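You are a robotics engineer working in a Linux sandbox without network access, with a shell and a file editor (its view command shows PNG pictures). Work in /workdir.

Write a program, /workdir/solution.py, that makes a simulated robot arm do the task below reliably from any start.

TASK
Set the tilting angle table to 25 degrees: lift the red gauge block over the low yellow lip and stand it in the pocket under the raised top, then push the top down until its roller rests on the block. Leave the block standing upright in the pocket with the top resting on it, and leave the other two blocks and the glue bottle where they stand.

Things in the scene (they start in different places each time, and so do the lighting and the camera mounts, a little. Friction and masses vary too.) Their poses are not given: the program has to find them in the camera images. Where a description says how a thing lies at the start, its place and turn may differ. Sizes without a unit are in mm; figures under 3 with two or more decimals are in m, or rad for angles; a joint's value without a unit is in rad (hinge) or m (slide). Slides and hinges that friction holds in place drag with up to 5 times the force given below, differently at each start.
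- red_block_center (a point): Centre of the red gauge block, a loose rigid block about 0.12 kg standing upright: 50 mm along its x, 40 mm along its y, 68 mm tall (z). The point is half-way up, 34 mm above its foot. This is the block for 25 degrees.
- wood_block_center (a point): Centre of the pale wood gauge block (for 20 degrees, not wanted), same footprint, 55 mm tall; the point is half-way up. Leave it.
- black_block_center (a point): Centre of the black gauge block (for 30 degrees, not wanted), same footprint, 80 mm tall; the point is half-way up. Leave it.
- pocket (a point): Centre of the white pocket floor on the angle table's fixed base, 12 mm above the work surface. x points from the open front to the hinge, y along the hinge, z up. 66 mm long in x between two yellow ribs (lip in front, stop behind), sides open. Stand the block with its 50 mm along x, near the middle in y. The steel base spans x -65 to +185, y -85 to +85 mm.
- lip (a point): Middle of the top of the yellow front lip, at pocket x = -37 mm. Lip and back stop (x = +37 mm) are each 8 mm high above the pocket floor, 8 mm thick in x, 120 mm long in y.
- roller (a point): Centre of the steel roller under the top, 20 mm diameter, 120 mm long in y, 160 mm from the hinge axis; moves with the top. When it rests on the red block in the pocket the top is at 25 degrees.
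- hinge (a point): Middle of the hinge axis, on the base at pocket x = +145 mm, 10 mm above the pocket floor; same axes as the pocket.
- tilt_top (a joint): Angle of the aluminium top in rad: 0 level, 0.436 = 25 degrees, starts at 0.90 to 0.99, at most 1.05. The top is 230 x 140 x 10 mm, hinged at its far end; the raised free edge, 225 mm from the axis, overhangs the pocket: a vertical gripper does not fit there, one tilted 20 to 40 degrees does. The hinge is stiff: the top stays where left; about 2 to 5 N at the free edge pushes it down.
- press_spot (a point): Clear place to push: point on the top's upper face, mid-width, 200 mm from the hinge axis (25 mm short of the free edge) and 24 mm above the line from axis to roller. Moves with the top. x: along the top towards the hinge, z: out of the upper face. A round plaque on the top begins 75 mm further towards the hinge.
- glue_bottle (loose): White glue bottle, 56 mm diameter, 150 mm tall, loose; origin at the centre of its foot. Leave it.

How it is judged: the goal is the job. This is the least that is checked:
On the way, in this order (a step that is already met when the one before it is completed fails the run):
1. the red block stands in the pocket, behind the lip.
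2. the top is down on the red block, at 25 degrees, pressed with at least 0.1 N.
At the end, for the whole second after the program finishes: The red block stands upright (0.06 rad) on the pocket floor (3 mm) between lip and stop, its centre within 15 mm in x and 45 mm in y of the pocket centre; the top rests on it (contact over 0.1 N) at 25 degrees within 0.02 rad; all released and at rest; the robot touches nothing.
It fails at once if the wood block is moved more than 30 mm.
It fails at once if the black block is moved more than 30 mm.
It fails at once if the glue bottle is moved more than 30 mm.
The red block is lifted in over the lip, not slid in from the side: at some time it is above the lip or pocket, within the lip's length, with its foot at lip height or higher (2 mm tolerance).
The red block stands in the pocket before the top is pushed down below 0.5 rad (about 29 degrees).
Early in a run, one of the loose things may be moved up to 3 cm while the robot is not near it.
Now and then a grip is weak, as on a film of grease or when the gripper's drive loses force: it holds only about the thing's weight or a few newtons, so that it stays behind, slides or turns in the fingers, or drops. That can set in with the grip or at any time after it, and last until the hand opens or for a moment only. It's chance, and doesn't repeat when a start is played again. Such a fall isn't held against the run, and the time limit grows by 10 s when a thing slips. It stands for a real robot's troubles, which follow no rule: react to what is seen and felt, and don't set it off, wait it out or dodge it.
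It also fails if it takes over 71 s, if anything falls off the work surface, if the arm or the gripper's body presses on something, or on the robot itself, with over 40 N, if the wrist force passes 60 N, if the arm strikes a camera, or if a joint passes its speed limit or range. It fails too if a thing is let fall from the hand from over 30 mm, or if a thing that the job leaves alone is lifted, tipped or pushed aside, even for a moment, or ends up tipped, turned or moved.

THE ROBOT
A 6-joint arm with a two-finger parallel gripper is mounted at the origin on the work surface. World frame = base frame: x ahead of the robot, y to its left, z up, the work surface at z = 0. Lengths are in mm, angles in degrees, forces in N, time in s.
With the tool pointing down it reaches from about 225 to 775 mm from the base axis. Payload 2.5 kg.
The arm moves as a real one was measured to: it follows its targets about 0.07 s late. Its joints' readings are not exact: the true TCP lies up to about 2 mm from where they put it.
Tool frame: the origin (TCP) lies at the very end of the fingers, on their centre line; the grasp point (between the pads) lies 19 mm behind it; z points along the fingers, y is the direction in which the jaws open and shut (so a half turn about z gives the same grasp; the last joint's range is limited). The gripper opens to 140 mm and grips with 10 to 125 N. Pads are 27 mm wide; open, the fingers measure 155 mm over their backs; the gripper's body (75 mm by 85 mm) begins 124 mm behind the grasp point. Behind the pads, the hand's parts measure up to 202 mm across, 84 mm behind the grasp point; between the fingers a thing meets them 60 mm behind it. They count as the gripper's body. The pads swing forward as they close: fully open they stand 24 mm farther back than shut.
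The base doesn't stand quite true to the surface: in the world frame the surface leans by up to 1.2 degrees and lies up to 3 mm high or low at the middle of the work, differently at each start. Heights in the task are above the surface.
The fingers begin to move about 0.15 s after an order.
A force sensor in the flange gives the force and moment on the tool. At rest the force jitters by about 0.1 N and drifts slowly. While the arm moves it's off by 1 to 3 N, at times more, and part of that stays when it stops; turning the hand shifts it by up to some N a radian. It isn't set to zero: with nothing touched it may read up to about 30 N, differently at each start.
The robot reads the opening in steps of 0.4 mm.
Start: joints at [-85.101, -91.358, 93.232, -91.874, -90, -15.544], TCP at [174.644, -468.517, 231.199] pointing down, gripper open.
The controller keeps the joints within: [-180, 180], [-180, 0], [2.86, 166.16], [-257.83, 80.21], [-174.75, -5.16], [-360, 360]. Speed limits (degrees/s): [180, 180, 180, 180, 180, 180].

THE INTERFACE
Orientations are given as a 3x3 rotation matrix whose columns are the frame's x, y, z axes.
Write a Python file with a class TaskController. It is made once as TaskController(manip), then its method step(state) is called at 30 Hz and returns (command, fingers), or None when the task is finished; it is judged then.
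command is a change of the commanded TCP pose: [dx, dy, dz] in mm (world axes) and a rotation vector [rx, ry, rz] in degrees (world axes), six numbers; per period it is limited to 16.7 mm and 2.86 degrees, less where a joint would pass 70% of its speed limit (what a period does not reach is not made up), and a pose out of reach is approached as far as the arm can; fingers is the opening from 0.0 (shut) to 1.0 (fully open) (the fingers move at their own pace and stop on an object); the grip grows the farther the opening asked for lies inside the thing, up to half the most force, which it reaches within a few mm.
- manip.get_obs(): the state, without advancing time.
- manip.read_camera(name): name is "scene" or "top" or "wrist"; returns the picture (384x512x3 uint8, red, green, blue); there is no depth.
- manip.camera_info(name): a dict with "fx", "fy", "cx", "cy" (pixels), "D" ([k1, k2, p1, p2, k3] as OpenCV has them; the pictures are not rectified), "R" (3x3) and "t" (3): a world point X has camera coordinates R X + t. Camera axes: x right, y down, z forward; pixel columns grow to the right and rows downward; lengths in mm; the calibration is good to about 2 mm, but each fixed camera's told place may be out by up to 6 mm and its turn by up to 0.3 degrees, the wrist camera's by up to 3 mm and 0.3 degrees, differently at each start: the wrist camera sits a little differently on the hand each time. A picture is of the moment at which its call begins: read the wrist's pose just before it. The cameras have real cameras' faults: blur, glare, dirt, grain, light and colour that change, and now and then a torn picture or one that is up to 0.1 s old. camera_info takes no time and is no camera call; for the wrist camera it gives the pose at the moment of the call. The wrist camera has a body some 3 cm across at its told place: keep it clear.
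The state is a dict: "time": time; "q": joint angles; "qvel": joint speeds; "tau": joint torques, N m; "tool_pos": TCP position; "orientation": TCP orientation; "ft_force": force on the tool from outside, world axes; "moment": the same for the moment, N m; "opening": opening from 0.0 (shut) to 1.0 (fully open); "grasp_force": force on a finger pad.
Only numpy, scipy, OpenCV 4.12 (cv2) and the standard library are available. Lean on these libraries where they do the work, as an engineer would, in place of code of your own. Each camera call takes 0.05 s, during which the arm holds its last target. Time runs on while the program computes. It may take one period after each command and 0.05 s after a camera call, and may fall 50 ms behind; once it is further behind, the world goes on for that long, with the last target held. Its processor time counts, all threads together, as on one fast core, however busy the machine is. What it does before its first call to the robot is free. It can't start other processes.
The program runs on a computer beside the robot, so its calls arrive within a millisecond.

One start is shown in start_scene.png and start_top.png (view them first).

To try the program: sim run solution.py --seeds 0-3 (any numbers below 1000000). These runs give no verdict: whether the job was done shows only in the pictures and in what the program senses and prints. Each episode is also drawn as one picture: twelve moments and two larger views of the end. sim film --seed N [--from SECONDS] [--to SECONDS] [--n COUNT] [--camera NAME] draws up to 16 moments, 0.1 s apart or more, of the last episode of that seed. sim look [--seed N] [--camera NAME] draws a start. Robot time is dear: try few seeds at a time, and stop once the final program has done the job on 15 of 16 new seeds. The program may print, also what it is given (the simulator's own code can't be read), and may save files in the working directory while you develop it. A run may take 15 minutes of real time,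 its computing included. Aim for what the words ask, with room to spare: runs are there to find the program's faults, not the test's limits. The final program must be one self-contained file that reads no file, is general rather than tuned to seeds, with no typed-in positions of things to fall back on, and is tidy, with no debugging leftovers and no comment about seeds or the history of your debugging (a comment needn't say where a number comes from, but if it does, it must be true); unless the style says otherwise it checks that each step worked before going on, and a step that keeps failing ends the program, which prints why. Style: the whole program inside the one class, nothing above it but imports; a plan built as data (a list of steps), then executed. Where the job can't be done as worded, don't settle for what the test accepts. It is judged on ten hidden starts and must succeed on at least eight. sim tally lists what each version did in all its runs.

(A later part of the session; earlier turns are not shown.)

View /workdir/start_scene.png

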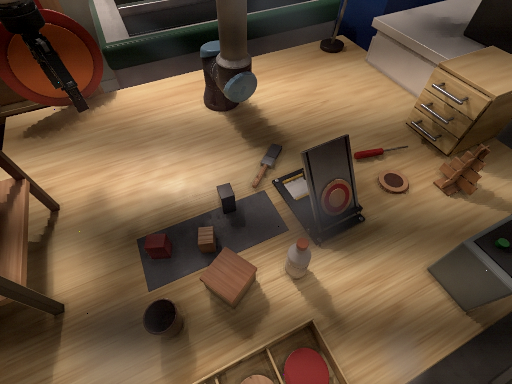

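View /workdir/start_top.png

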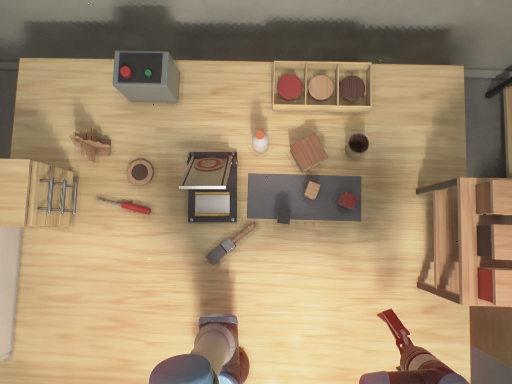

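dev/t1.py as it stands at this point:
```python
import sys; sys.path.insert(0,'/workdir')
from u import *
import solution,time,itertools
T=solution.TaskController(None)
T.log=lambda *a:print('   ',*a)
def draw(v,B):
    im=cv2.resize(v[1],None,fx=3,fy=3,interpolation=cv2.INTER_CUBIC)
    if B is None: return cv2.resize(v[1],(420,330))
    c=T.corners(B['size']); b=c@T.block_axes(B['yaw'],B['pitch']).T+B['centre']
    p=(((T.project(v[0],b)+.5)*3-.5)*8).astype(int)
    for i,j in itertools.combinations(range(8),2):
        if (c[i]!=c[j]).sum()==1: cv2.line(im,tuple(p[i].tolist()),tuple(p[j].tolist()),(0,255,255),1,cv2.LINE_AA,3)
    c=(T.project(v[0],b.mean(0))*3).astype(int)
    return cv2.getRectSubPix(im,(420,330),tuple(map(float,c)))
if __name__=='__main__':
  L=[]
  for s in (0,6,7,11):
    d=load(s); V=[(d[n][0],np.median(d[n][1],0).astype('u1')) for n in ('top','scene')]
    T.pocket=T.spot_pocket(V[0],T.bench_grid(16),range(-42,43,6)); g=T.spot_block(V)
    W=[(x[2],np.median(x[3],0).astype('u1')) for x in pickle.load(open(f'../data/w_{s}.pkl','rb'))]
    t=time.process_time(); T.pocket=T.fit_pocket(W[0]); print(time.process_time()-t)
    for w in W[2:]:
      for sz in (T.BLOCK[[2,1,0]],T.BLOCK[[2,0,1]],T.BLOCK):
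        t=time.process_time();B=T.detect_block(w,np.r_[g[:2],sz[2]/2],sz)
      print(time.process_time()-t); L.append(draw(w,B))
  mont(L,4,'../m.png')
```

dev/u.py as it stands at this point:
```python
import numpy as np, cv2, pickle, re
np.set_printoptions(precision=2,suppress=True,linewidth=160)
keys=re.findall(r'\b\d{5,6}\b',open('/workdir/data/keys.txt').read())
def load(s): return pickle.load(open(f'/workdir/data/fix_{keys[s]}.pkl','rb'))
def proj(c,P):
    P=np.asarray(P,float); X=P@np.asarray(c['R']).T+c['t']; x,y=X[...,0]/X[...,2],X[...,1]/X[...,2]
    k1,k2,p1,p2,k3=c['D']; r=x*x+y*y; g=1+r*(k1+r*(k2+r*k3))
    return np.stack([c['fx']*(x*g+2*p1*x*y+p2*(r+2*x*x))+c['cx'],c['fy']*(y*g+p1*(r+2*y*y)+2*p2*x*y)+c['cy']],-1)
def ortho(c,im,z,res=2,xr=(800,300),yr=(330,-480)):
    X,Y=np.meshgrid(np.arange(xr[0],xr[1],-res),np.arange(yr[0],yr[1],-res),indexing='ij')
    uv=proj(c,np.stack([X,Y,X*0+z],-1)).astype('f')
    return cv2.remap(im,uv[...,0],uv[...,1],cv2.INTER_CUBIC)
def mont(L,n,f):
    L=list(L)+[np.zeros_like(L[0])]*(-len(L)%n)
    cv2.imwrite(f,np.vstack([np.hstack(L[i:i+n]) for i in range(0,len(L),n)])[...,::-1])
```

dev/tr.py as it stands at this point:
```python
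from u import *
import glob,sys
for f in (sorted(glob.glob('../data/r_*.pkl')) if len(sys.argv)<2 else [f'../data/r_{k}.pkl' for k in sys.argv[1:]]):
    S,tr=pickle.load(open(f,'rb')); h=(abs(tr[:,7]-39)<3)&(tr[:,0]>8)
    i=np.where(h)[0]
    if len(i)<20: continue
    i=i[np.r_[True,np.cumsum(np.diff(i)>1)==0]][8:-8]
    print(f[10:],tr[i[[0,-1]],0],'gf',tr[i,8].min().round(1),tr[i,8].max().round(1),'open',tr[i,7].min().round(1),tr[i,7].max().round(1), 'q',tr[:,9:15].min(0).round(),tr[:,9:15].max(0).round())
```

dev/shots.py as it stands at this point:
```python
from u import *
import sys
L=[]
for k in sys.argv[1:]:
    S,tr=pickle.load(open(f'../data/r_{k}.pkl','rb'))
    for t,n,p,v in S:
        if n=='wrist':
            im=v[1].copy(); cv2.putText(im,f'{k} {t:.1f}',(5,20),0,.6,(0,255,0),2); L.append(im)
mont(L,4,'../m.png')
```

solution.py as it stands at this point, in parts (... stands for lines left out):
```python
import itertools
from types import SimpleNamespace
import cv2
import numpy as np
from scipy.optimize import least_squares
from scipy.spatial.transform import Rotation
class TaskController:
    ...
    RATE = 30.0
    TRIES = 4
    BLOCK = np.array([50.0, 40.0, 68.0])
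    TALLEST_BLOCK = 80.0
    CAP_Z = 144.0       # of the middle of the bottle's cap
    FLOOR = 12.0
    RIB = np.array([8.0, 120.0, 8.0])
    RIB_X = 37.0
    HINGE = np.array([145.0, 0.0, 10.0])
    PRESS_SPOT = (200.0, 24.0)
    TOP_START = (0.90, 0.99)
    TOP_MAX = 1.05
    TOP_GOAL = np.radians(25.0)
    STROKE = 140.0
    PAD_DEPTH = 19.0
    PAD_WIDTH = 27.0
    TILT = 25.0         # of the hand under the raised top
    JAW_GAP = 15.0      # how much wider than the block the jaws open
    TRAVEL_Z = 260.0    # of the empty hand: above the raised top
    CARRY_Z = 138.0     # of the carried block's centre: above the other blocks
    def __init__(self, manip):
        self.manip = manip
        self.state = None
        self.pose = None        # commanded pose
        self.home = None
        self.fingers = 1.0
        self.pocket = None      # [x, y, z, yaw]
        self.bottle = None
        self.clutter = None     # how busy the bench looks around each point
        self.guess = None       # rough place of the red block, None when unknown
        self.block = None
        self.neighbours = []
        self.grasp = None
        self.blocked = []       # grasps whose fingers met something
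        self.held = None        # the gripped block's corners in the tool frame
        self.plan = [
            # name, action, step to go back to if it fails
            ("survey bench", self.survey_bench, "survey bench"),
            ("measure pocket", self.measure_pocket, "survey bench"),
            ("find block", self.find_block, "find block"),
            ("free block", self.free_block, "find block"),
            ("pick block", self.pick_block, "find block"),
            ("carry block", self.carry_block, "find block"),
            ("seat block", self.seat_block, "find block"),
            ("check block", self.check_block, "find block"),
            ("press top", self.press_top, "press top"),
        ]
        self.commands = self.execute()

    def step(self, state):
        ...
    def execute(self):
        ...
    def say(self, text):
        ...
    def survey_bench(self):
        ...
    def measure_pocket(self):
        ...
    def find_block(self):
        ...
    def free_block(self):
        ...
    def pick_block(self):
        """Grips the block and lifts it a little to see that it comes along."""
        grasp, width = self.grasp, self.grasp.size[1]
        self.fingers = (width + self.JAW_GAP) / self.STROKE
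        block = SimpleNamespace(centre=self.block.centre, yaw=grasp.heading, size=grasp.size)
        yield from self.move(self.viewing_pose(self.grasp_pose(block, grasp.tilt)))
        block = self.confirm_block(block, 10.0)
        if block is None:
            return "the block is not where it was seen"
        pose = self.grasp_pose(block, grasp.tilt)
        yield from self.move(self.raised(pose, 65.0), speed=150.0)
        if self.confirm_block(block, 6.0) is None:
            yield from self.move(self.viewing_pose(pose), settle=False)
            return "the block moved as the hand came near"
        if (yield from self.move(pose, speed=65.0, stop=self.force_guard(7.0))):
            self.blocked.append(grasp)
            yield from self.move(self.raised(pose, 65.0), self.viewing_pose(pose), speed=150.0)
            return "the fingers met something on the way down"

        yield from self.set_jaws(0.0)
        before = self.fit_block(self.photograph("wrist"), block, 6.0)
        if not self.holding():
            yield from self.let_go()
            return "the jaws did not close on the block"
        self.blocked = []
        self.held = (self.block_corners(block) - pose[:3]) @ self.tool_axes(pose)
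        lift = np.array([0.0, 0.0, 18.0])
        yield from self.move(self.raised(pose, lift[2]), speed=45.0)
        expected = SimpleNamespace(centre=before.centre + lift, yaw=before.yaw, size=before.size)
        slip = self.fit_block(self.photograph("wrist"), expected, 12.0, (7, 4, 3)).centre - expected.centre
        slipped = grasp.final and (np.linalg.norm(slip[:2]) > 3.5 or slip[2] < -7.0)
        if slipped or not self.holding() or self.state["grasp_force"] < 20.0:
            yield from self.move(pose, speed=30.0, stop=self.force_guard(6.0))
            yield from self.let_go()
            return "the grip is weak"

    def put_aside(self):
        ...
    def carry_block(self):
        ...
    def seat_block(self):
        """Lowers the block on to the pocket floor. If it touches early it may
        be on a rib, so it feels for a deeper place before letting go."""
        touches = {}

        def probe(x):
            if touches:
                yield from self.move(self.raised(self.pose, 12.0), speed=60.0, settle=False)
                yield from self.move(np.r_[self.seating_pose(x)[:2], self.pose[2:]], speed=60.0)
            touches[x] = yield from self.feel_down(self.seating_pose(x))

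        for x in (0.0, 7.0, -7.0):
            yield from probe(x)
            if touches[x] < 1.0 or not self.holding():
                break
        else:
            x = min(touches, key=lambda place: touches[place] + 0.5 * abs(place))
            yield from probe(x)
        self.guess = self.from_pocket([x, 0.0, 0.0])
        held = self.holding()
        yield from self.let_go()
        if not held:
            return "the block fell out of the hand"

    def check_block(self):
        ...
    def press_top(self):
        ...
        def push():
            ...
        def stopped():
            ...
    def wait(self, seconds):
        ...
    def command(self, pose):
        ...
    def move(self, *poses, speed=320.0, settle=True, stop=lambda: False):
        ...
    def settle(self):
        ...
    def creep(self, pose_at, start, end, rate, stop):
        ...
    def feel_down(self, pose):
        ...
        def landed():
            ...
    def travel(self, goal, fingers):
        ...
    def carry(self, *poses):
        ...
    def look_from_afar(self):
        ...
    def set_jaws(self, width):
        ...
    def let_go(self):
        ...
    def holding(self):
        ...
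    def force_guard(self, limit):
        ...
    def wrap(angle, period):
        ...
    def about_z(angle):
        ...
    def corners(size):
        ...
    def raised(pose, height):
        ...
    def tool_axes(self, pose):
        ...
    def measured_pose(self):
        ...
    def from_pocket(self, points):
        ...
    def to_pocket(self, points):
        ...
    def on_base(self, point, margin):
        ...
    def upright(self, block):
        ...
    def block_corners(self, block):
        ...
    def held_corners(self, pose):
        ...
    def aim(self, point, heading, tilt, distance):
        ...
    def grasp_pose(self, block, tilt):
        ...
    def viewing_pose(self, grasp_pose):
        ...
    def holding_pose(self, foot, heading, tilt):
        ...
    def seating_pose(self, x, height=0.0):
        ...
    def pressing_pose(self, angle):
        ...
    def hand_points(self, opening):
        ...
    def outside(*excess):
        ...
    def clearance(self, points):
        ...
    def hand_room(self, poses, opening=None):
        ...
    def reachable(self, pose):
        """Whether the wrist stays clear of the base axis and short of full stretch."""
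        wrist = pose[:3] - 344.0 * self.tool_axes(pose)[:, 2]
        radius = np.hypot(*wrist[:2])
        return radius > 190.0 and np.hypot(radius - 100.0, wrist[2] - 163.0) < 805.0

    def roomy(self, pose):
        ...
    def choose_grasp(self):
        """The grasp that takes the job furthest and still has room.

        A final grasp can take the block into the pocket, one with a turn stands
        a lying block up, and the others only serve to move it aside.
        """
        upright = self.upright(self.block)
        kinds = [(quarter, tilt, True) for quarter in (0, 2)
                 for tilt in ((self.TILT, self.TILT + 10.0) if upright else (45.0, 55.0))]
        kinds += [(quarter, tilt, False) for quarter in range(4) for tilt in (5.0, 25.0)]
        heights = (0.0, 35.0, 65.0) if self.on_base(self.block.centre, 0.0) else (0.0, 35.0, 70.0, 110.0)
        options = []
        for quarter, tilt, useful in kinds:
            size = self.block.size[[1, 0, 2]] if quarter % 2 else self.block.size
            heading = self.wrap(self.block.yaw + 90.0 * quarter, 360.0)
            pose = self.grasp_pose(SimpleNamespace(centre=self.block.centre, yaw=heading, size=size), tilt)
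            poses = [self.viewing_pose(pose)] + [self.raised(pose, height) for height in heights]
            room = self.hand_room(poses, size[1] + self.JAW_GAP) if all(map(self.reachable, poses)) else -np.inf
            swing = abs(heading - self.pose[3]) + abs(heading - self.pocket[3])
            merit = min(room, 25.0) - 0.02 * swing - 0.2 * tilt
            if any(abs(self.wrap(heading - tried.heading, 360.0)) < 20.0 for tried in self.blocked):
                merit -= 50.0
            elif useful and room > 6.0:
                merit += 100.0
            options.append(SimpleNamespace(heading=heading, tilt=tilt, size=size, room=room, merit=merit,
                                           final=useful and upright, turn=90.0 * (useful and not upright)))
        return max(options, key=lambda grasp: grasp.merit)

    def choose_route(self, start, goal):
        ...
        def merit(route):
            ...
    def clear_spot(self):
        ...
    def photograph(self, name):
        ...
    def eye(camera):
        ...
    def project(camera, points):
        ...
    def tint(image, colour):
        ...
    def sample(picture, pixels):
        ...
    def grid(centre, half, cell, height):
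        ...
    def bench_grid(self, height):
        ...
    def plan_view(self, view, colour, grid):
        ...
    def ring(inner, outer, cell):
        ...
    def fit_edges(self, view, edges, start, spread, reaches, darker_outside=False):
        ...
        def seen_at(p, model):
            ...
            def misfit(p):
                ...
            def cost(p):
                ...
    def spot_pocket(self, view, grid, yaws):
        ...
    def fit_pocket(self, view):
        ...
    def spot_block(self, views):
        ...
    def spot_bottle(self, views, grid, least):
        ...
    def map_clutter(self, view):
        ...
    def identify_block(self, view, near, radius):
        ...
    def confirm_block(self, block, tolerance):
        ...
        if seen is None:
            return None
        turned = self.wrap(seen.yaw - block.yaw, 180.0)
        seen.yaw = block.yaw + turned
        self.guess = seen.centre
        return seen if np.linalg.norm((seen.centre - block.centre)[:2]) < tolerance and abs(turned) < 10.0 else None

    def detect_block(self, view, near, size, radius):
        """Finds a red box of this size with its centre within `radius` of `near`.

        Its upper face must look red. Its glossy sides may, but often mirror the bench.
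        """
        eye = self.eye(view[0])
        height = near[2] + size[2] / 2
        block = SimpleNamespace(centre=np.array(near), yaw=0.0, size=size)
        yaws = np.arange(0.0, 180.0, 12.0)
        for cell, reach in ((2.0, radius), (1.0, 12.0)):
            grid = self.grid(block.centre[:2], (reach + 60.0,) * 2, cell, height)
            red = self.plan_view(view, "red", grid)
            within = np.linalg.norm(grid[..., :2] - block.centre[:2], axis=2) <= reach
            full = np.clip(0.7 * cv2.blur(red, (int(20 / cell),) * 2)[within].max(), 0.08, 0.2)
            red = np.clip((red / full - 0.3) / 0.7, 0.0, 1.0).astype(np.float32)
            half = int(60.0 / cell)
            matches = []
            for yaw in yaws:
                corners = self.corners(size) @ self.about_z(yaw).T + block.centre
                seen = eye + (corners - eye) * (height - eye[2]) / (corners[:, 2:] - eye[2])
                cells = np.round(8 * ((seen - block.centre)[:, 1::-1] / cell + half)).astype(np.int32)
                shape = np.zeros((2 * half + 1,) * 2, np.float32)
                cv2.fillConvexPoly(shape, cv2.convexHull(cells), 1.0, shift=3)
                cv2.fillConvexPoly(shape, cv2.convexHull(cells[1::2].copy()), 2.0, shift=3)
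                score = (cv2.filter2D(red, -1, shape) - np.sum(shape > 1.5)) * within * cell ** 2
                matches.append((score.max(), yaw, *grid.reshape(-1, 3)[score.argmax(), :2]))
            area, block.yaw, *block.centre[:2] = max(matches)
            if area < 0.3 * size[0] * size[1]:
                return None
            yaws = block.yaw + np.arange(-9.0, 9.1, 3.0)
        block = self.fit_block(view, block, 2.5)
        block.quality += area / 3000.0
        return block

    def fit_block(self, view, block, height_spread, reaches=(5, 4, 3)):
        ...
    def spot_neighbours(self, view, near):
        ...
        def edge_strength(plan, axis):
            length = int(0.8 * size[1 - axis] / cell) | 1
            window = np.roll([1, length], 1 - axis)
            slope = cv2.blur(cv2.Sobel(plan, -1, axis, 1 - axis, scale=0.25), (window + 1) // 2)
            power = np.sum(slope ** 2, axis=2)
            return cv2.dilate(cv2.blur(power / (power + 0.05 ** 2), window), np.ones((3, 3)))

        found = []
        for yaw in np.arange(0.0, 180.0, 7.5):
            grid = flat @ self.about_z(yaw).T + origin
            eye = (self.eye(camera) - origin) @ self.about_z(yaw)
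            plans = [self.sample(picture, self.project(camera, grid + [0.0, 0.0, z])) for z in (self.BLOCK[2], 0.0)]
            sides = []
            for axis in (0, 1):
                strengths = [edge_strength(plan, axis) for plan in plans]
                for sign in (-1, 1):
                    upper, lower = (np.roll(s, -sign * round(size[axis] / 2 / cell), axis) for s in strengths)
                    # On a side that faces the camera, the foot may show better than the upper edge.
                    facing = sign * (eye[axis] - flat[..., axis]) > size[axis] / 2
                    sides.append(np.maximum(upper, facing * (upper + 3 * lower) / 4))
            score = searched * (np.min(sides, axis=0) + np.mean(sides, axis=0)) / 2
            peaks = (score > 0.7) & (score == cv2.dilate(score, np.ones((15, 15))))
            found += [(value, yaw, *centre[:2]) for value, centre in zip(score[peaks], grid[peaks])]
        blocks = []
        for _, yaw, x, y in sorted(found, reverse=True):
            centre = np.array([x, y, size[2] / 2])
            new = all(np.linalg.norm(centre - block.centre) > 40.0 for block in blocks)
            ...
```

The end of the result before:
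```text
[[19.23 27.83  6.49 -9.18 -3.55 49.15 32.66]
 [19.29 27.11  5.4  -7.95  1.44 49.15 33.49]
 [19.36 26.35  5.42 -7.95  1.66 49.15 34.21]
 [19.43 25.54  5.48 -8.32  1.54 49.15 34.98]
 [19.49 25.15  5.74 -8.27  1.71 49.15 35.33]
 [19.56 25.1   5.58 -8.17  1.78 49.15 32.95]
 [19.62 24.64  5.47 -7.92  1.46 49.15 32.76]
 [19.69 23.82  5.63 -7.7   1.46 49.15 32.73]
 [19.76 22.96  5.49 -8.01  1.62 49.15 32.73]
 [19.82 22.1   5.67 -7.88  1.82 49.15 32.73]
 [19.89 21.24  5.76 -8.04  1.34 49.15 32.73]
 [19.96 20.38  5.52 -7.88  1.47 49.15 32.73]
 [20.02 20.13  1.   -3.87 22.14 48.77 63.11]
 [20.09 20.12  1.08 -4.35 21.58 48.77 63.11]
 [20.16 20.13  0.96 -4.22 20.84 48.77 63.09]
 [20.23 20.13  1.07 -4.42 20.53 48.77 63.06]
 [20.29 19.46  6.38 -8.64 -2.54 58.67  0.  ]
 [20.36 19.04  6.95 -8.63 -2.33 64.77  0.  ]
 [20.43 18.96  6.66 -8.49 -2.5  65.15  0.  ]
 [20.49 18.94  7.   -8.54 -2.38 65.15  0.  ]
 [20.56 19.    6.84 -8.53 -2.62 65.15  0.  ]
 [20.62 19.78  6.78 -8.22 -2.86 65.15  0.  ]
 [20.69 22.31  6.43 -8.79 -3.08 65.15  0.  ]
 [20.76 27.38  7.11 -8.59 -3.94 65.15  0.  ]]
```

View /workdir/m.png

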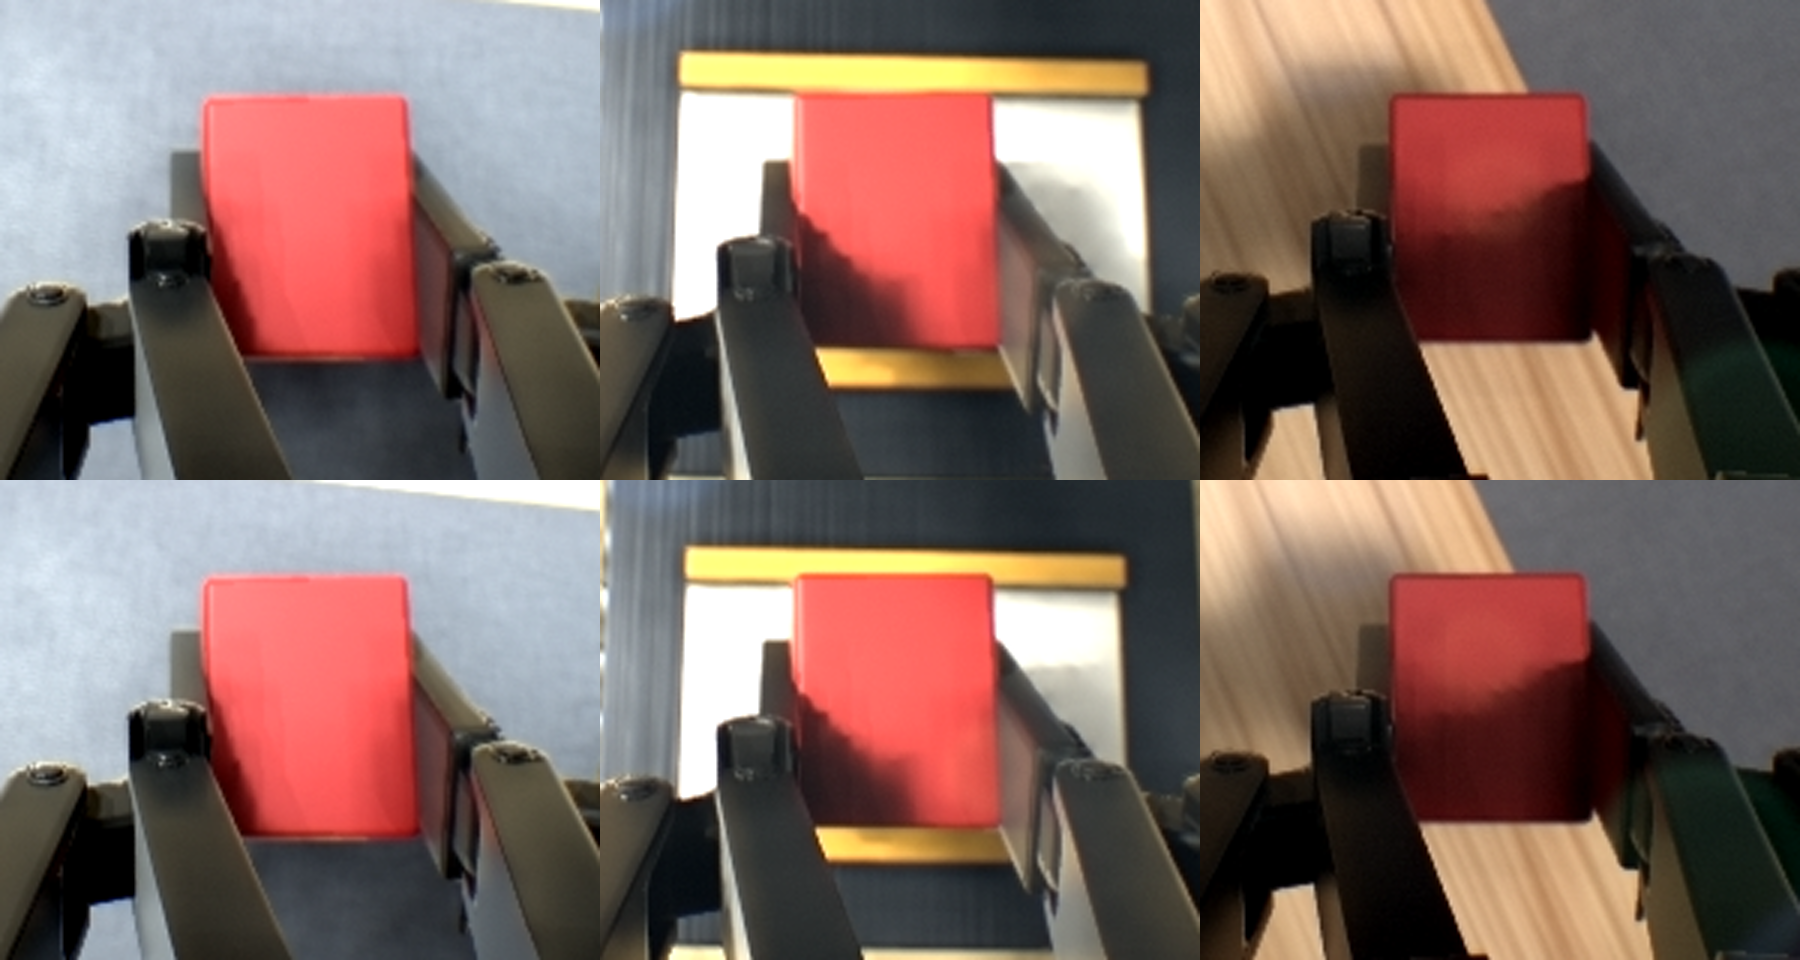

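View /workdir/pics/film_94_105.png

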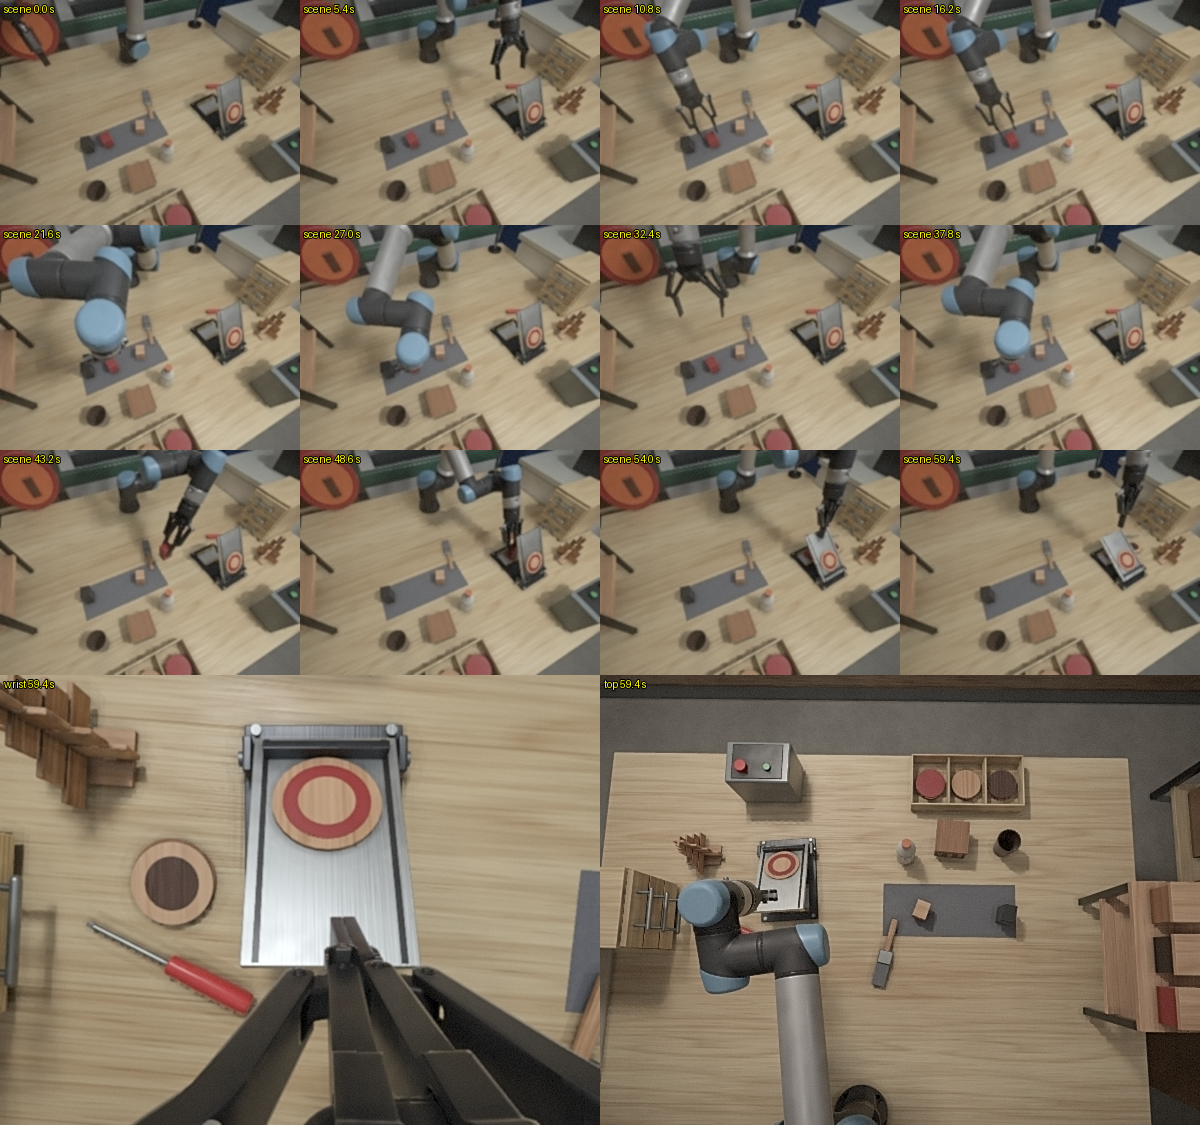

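```bash
cd /workdir/dev; cat > t9.py <<'E'
from t1 import *
import glob
from types import SimpleNamespace as N
for f in sorted(glob.glob('../data/r_*.pkl')):
    S,_=pickle.load(open(f,'rb'))
    for a,b in zip(S,S[1:]):
        d=b[2]-a[2]
        if abs(d[2]-18)<.1 and abs(d).sum()<18.2 and a[2][4] in(25,35) and a[2][2]>27:
            p=a[2]; c=p[:3]-19*T.tool_axes(p)[:,2]-[0,0,17]; B=N(centre=c,yaw=p[3],size=T.BLOCK)
            va,vb=[(s[3][0],s[3][1].astype('f')) for s in (a,b)]
            A=T.fit_block(va,B,6.); old=T.fit_block(vb,N(centre=A.centre+d[:3],yaw=A.yaw,size=B.size),12.,(7,4,3)).centre-A.centre-d[:3]
            new=T.fit_block(vb,N(centre=c+d[:3],yaw=B.yaw,size=B.size),12.,(7,4,3)).centre-T.fit_block(va,B,12.,(7,4,3)).centre-d[:3]
            g=T.grid((0,0),(45,12),.5,34.)@T.about_z(p[3]).T+c
            E=[]
            for v,o in ((va,0),(vb,d[:3])):
                r=T.plan_view(v,'red',g+o).mean(1); m=np.clip(r/np.median(r[60:120])*2.5-.75,0,1); E.append([m[:90].sum()/2,m[90:].sum()/2])
            print(f[10:16],'%5.1f'%a[0],old,new,np.diff(E,axis=0)[0],np.array(E[0]))
E
python3 t9.py
```

```text
103214  26.7 [-0.18  0.49 -1.4 ] [-0.27  0.52 -0.08] [ 0.27 -0.48] [21.32 25.8 ]
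109665  12.3 [-0.34  0.15 -1.76] [-0.21  0.22 -0.39] [ 0.22 -0.39] [23.46 25.23]
109665  52.0 [ 0.26 -0.02 -3.56] [-0.39  0.26 -0.29] [-0.82 -0.18] [23.26 25.66]
111272  12.2 [-0.03  0.31 -1.05] [-0.1   0.27 -0.3 ] [-0.3   0.04] [22.59 25.19]
116769  11.1 [-0.26  0.14 -1.78] [-0.33  0.15 -1.19] [ 0.34 -0.5 ] [22.59 26.42]
123293  11.2 [-0.33  0.19 -0.53] [-0.28  0.09 -0.45] [ 0.16 -0.15] [22.64 25.01]
123700  12.3 [-0.12  0.17 -1.41] [-0.49 -0.04  0.63] [-0.27 -0.68] [26.03 17.77]
133002  14.4 [ 0.14  0.05 -0.44] [-0.17  0.02 -0.3 ] [ 0.05 -0.09] [25.2  24.51]
133156  12.0 [ -0.51  -0.13 -18.32] [ -0.75  -0.14 -17.06] [ 0.1 -4. ] [24.04 25.26]
133156  23.0 [-0.09  0.09 -1.45] [-0.21  0.06 -0.78] [ 0.11 -0.28] [24.08 25.24]
133156  36.2 [1.73 0.55 7.11] [-0.33 -0.12 -1.3 ] [-0.01 -0.68] [22.82 25.44]
133156  46.6 [1.25 0.91 4.68] [-0.53  0.06 -0.87] [-0.01 -0.68] [23.16 25.44]
146831  13.6 [-0.18  0.09 -0.48] [-0.2   0.08 -0.25] [ 0.07 -0.12] [23.65 25.39]
82554.  11.6 [-0.16  0.03 -0.66] [-0.3  -0.11  0.37] [-0.18 -0.08] [24.09 24.72]
89872.  11.1 [-0.24 -0.03 -0.44] [-0.3   0.05 -0.23] [ 0.16 -0.37] [23.67 25.71]
95673.  14.1 [-0.24  0.18 -0.54] [-0.34  0.12 -0.23] [-0.52 -0.06] [26.14 23.67]
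95673.  51.0 [-0.37  0.11 -0.43] [-0.4   0.13 -0.31] [ 0.38 -0.51] [23.65 24.83]
97992.  12.7 [ 0.44 -0.25 -3.56] [-0.16  0.06 -1.41] [-0.29 -0.32] [26.33 25.05]
99186.  12.2 [-0.02  0.42 -1.77] [-0.29  0.24 -0.48] [-0.1   0.07] [26.32 23.56]
99186.  51.5 [-0.34 -0.02 -0.25] [-0.36 -0.03 -0.21] [ 0.06 -0.09] [24.25 24.24]
```

```bash
cd /workdir; python3 - <<'E'
s=open('solution.py').read()
def rep(a,b):
    global s
    assert s.count(a)==1,(s.count(a),a); s=s.replace(a,b)
rep("""        before = self.fit_block(self.photograph("wrist"), block, 6.0)
""","")
rep("""        lift = np.array([0.0, 0.0, 18.0])
        yield from self.move(self.raised(pose, lift[2]), speed=45.0)
        expected = SimpleNamespace(centre=before.centre + lift, yaw=before.yaw, size=before.size)
        slip = self.fit_block(self.photograph("wrist"), expected, 12.0, (7, 4, 3)).centre - expected.centre
""","""        before = self.offset_in_hand(block)
        yield from self.move(self.raised(pose, 18.0), speed=45.0)
        slip = self.offset_in_hand(block) - before
""")
rep('''    def detect_block(''','''    def offset_in_hand(self, block):
        """How far the gripped block looks to be from where the hand should be holding it."""
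        expected = SimpleNamespace(centre=self.held_corners(self.pose).mean(axis=0), yaw=block.yaw, size=block.size)
        return self.fit_block(self.photograph("wrist"), expected, 12.0, (7, 4, 3)).centre - expected.centre

    def detect_block(''')
a=s.index("        touches = {}\n"); b=s.index("        self.guess = self.from_pocket([x, 0.0, 0.0])")
s=s[:a]+'''        x = 0.0
        first = yield from self.feel_down(self.seating_pose(x))
        if first > 1.0 and self.holding():
            for x in (7.0, -7.0, 0.0):
                clear = max(first + 12.0, self.pose[2] - self.seating_pose(x)[2] + 4.0)
                yield from self.move(np.r_[self.pose[:2], self.seating_pose(x, clear)[2:]], speed=60.0, settle=False)
                yield from self.move(self.seating_pose(x, clear), speed=60.0)
                deeper = first - (yield from self.feel_down(self.seating_pose(x)))
                if abs(deeper - self.RIB[2]) < 4.0 or not self.holding():
                    break
'''+s[b:]
rep('''be on a rib, so it feels for a deeper place before letting go."""''','''be on a rib, so it feels for a place one rib deeper before letting go."""''')
rep("block.centre) > 40.0 for block in blocks)","block.centre) > 58.0 for block in blocks)")
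rep("0.02 * swing","0.04 * swing")
rep('''        """Whether the wrist stays clear of the base axis and short of full stretch."""''','''        """Whether the wrist stays clear of the base axis and the scene camera, and short of full stretch."""''')
rep("""        return radius > 190.0 and np.hypot(radius - 100.0, wrist[2] - 163.0) < 805.0
""","""        stretch = np.hypot(radius - 100.0, wrist[2] - 163.0)
        return radius > 190.0 and stretch < 805.0 and np.linalg.norm(wrist - self.scene_camera) > 230.0
""")
rep("""        self.state = None
""","""        self.scene_camera = self.eye(manip.camera_info("scene"))
        self.state = None
""")
open('solution.py','w').write(s)
E
awk 'length>120' solution.py; sim run solution.py --seeds 200-207 | grep -v -E ": ok|printed|drawn"
```

```text
seed 200: ran (36.8 s, 0.88 s of it while the program computed)
  peaks (forces smoothed over 0.04 s; joint_speed as a share of its limit): {'wrist_N': 15.39, 'joint_speed': 0.58}
     27.3 s  the block stands at x -1.0, y 2.6 mm in the pocket, turned 1.3 degrees
     33.9 s  the top is at about 24.3 degrees, pushed with 15 N
     35.5 s  done: the top rests on the red block
seed 201: ran (35.9 s, 1.08 s of it while the program computed)
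  peaks (forces smoothed over 0.04 s; joint_speed as a share of its limit): {'wrist_N': 14.94, 'joint_speed': 0.61}
     26.6 s  the block stands at x 1.7, y 0.7 mm in the pocket, turned -1.1 degrees
     33.0 s  the top is at about 24.9 degrees, pushed with 15 N
     34.6 s  done: the top rests on the red block
seed 202: ran (30.73 s, 0.95 s of it while the program computed)
  peaks (forces smoothed over 0.04 s; joint_speed as a share of its limit): {'wrist_N': 15.22, 'joint_speed': 0.54}
     21.6 s  the block stands at x 0.6, y 1.5 mm in the pocket, turned 0.7 degrees
     27.8 s  the top is at about 25.3 degrees, pushed with 16 N
     29.4 s  done: the top rests on the red block
seed 203: ran (32.27 s, 1.06 s of it while the program computed)
  peaks (forces smoothed over 0.04 s; joint_speed as a share of its limit): {'wrist_N': 15.9, 'joint_speed': 0.56}
     22.9 s  the block stands at x -1.7, y 1.0 mm in the pocket, turned 2.5 degrees
     29.3 s  the top is at about 24.9 degrees, pushed with 16 N
     31.0 s  done: the top rests on the red block
seed 204: ran (32.22 s, 1.07 s of it while the program computed)
  peaks (forces smoothed over 0.04 s; joint_speed as a share of its limit): {'wrist_N': 15.58, 'joint_speed': 0.59}
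     23.2 s  the block stands at x 1.4, y 2.0 mm in the pocket, turned -1.3 degrees
     29.3 s  the top is at about 25.5 degrees, pushed with 16 N
     30.9 s  done: the top rests on the red block
seed 205: stopped at 71.00 s: out of time (71.0 s, 3.7 s of it while the program computed)
  peaks (forces smoothed over 0.04 s; joint_speed as a share of its limit): {'wrist_N': 11.02, 'joint_speed': 0.62}
     20.0 s  check block: the block does not stand in the pocket
     23.0 s  pick block: the block is not where it was seen
     25.9 s  pick block: the block is not where it was seen
     28.9 s  free block: the block is not where it was seen
     64.3 s  check block: the block does not stand in the pocket
     67.4 s  free block: the block is not where it was seen
     70.7 s  free block: the block is not where it was seen
seed 206: ran (68.36 s, 1.74 s of it while the program computed)
  peaks (forces smoothed over 0.04 s; joint_speed as a share of its limit): {'wrist_N': 22.89, 'joint_speed': 0.68}
     12.0 s  pick block: the fingers met something on the way down
     20.7 s  pick block: the fingers met something on the way down
     58.8 s  the block stands at x 0.7, y 1.0 mm in the pocket, turned -0.1 degrees
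     65.4 s  the top is at about 24.2 degrees, pushed with 16 N
     67.1 s  done: the top rests on the red block
seed 207: ran (33.38 s, 0.93 s of it while the program computed)
  peaks (forces smoothed over 0.04 s; joint_speed as a share of its limit): {'wrist_N': 17.63, 'joint_speed': 0.56}
     24.3 s  the block stands at x 0.9, y 3.1 mm in the pocket, turned 0.4 degrees
     30.4 s  the top is at about 25.3 degrees, pushed with 18 N
     32.1 s  done: the top rests on the red block
8 run
```

```bash
cd /workdir; python3 dev/mk.py; sim run dev/run.py --seeds 205,206 2>&1 | cut -c1-190 | grep -v -E "survey|measure|press top|done|drawn" | tee log.txt; cd dev; K=$(awk '/key/{print $2}' ../log.txt); python3 - $K <<'E'
from u import *
import sys
L=[]
for k in sys.argv[1:]:
    S,tr=pickle.load(open(f'../data/r_{k}.pkl','rb'))
    for t,_,p,v in [s for s in S if s[1]=='wrist'][1:9]:
        im=v[1].copy(); cv2.putText(im,f'{k} {t:.1f}',(5,20),0,.6,(0,255,0),2); L.append(im)
    L+=[L[0]*0]*(-len(L)%4)
mont(L,4,'../m.png')
E
```

View /workdir/m.png

```text
seed 205: ran (77.58 s, 4.29 s of it while the program computed)
  peaks (forces smoothed over 0.04 s; joint_speed as a share of its limit): {'wrist_N': 10.71, 'joint_speed': 0.62}
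  printed:
    key 87356
           fit_pocket [540.1 -14.4  14.8  -3.6]
           identify_block centre=[ 497.2 -225.7   33.6] yaw=156.21 size=[50. 40. 68.] quality=1.63
           spot_neighbours []
           choose_grasp heading=-23.79 tilt=25.0 size=[50. 40. 68.] room=88.18 merit=119.1 final=1.0 turn=0.0
      5.9 s  find block: ok
      5.9 s  free block: ok
           confirm_block centre=[ 497.2 -225.3   33.1] yaw=-23.86 size=[50. 40. 68.] quality=1.67
           confirm_block centre=[ 497.6 -225.6   31.8] yaw=-23.78 size=[50. 40. 68.] quality=1.66
           slip [ 2.   1.3 -2.3] 0.86
           slip [ 1.8  1.6 -2.7] 0.86
     11.9 s  pick block: ok
           route room 50
     16.1 s  carry block: ok
           creep 10.0
           creep -3.714
     19.8 s  seat block: ok
           identify_block centre=[552.1 -13.9  40.9] yaw=-4.32 size=[68. 40. 50.] quality=1.57
     20.0 s  check block: the block does not stand in the pocket
           identify_block centre=[540.7 -12.7  47.8] yaw=-2.08 size=[50. 40. 68.] quality=1.64
           spot_neighbours []
           choose_grasp heading=-2.08 tilt=25.0 size=[50. 40. 68.] room=20.71 merit=115.63 final=1.0 turn=0.0
     21.6 s  find block: ok
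     21.6 s  free block: ok
           confirm_block centre=[541.5 -12.7  47.8] yaw=-3.62 size=[50. 40. 68.] quality=1.65
           confirm_block centre=[541.2 -12.5  46. ] yaw=-3.53 size=[50. 40. 68.] quality=1.62
           slip [1.2 1.4 1.1] 0.72
           slip [ 0.6  1.6 -3.3] 0.72
     27.5 s  pick block: ok
           route room 67
     30.5 s  carry block: ok
           creep 10.0
           creep 1.857
           creep 10.0
           creep 1.857
           creep 10.0
           creep 1.429
           creep 10.0
           creep 1.857
     39.7 s  seat block: ok
           identify_block centre=[549.8 -13.8  40.5] yaw=-4.91 size=[68. 40. 50.] quality=1.49
     40.0 s  check block: the block does not stand in the pocket
           identify_block centre=[563.2 -14.7  40.3] yaw=175.71 size=[68. 40. 50.] quality=1.53
           spot_neighbours []
           choose_grasp heading=-4.29 tilt=45.0 size=[68. 40. 50.] room=13.05 merit=103.91 final=0.0 turn=90.0
     41.5 s  find block: ok
           confirm_block None
     43.2 s  free block: the block is not where it was seen
           identify_block centre=[561.5 -14.5  40.2] yaw=175.82 size=[68. 40. 50.] quality=1.49
           spot_neighbours []
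           choose_grasp heading=-4.18 tilt=45.0 size=[68. 40. 50.] room=14.07 merit=104.94 final=0.0 turn=90.0
     44.7 s  find block: ok
           confirm_block None
     46.3 s  free block: the block is not where it was seen
           identify_block centre=[555.  -13.7  49. ] yaw=-3.4 size=[50. 40. 68.] quality=1.46
           spot_neighbours []
           choose_grasp heading=-3.4 tilt=25.0 size=[50. 40. 68.] room=8.96 merit=103.88 final=1.0 turn=0.0
     48.4 s  find block: ok
     48.4 s  free block: ok
           confirm_block None
     49.9 s  pick block: the block is not where it was seen
           identify_block centre=[545.6 -13.3  48.4] yaw=-2.82 size=[50. 40. 68.] quality=1.57
           spot_neighbours []
           choose_grasp heading=-2.82 tilt=25.0 size=[50. 40. 68.] room=16.75 merit=111.66 final=1.0 turn=0.0
     51.2 s  find block: ok
     51.2 s  free block: ok
           confirm_block centre=[539.1 -12.5  47.3] yaw=-4.21 size=[50. 40. 68.] quality=1.6
           confirm_block centre=[539.2 -12.7  45.1] yaw=-3.73 size=[50. 40. 68.] quality=1.63
           slip [-1.6  1.5 21.9] 0.61
           slip [ 1.1  1.4 -3.8] 0.79
     60.0 s  pick block: the grip is weak
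           identify_block centre=[538.3 -11.   48.4] yaw=-3.48 size=[50. 40. 68.] quality=1.62
           spot_neighbours []
           choose_grasp heading=-3.48 tilt=25.0 size=[50. 40. 68.] room=23.24 merit=118.15 final=1.0 turn=0.0
     61.3 s  find block: ok
     61.3 s  free block: ok
           confirm_block centre=[539.7 -10.5  48.3] yaw=-4.96 size=[50. 40. 68.] quality=1.42
           confirm_block centre=[539.7 -10.7  45.8] yaw=-4.37 size=[50. 40. 68.] quality=1.61
           slip [1.4 0.7 6.6] 0.54
           slip [ 0.8  1.7 -3.3] 0.74
     70.0 s  pick block: the grip is weak
           identify_block centre=[551.9 -10.6  39.9] yaw=-4.48 size=[68. 40. 50.] quality=1.73
           spot_neighbours []
           choose_grasp heading=-4.48 tilt=45.0 size=[68. 40. 50.] room=21.37 merit=112.2 final=0.0 turn=90.0
     71.3 s  find block: ok
           confirm_block None
     73.0 s  free block: the block is not where it was seen
           identify_block centre=[551.9 -10.4  39.9] yaw=-4.15 size=[68. 40. 50.] quality=1.69
           spot_neighbours []
           choose_grasp heading=-4.15 tilt=45.0 size=[68. 40. 50.] room=21.53 merit=112.38 final=0.0 turn=90.0
     74.5 s  find block: ok
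           confirm_block None
     76.1 s  free block: the block is not where it was seen
     76.1 s  giving up, 'free block' keeps failing: the block is not where it was seen
seed 206: ran (68.52 s, 1.97 s of it while the program computed)
  peaks (forces smoothed over 0.04 s; joint_speed as a share of its limit): {'wrist_N': 23.38, 'joint_speed': 0.68}
  printed:
    key 90042
           fit_pocket [531.4 121.7  10.4   0.5]
           identify_block centre=[ 666.9 -233.1   33.5] yaw=108.47 size=[50. 40. 68.] quality=1.66
           spot_neighbours []
           choose_grasp heading=-71.53 tilt=25.0 size=[50. 40. 68.] room=46.93 merit=115.03 final=1.0 turn=0.0
      6.7 s  find block: ok
      6.7 s  free block: ok
           confirm_block centre=[ 668.2 -233.8   33. ] yaw=-71.38 size=[50. 40. 68.] quality=1.39
           confirm_block centre=[ 668.  -234.4   31.3] yaw=-70.9 size=[50. 40. 68.] quality=1.6
     12.1 s  pick block: the fingers met something on the way down
           identify_block centre=[ 667.  -233.1   33.8] yaw=108.27 size=[50. 40. 68.] quality=1.57
           spot_neighbours []
           choose_grasp heading=108.27 tilt=25.0 size=[50. 40. 68.] room=97.27 merit=110.58 final=1.0 turn=0.0
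     14.0 s  find block: ok
     14.0 s  free block: ok
           confirm_block centre=[ 666.1 -233.9   32.8] yaw=108.73 size=[50. 40. 68.] quality=1.62
           confirm_block centre=[ 666.1 -233.5   32. ] yaw=109.22 size=[50. 40. 68.] quality=1.6
     20.9 s  pick block: the fingers met something on the way down
           identify_block centre=[ 667.  -233.1   33.6] yaw=108.46 size=[50. 40. 68.] quality=1.64
           spot_neighbours []
           choose_grasp heading=18.46 tilt=5.0 size=[40. 50. 68.] room=83.07 merit=21.77 final=0.0 turn=0.0
     24.3 s  find block: ok
           confirm_block centre=[ 667.3 -233.    32.5] yaw=19.54 size=[40. 50. 68.] quality=1.51
           confirm_block centre=[ 667.3 -233.1   31.1] yaw=19.22 size=[40. 50. 68.] quality=1.4
           slip [-0.8  0.3 -3.6] 0.84
           slip [-0.9  1.  -3.6] 0.9
           clear_spot [ 373. -255.    0.]
           route room 119
           creep 10.0
           creep -6.714
           choose_grasp heading=-70.46 tilt=25.0 size=[50. 40. 68.] room=246.35 merit=113.56 final=1.0 turn=0.0
     38.7 s  free block: ok
           confirm_block centre=[ 373.8 -253.4   33.7] yaw=-69.94 size=[50. 40. 68.] quality=1.36
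           confirm_block centre=[ 374.1 -255.3   31.2] yaw=-70.32 size=[50. 40. 68.] quality=1.38
           slip [ 1.  -2.5 -7.6] 0.68
           slip [ 1.2 -1.9 -8.2] 0.68
     45.1 s  pick block: ok
           route room 68
     50.2 s  carry block: ok
           creep 10.0
           creep 2.286
           creep 10.0
           creep 10.0
           creep 10.0
           creep 1.857
           creep 10.0
           creep 2.286
     58.7 s  seat block: ok
           identify_block centre=[533.1 123.   42.3] yaw=1.21 size=[50. 40. 68.] quality=1.56
     58.9 s  the block stands at x 1.8, y 1.3 mm in the pocket, turned 0.7 degrees
     58.9 s  check block: ok
           creep 0.412
     65.6 s  the top is at about 24.2 degrees, pushed with 17 N
2 run
```

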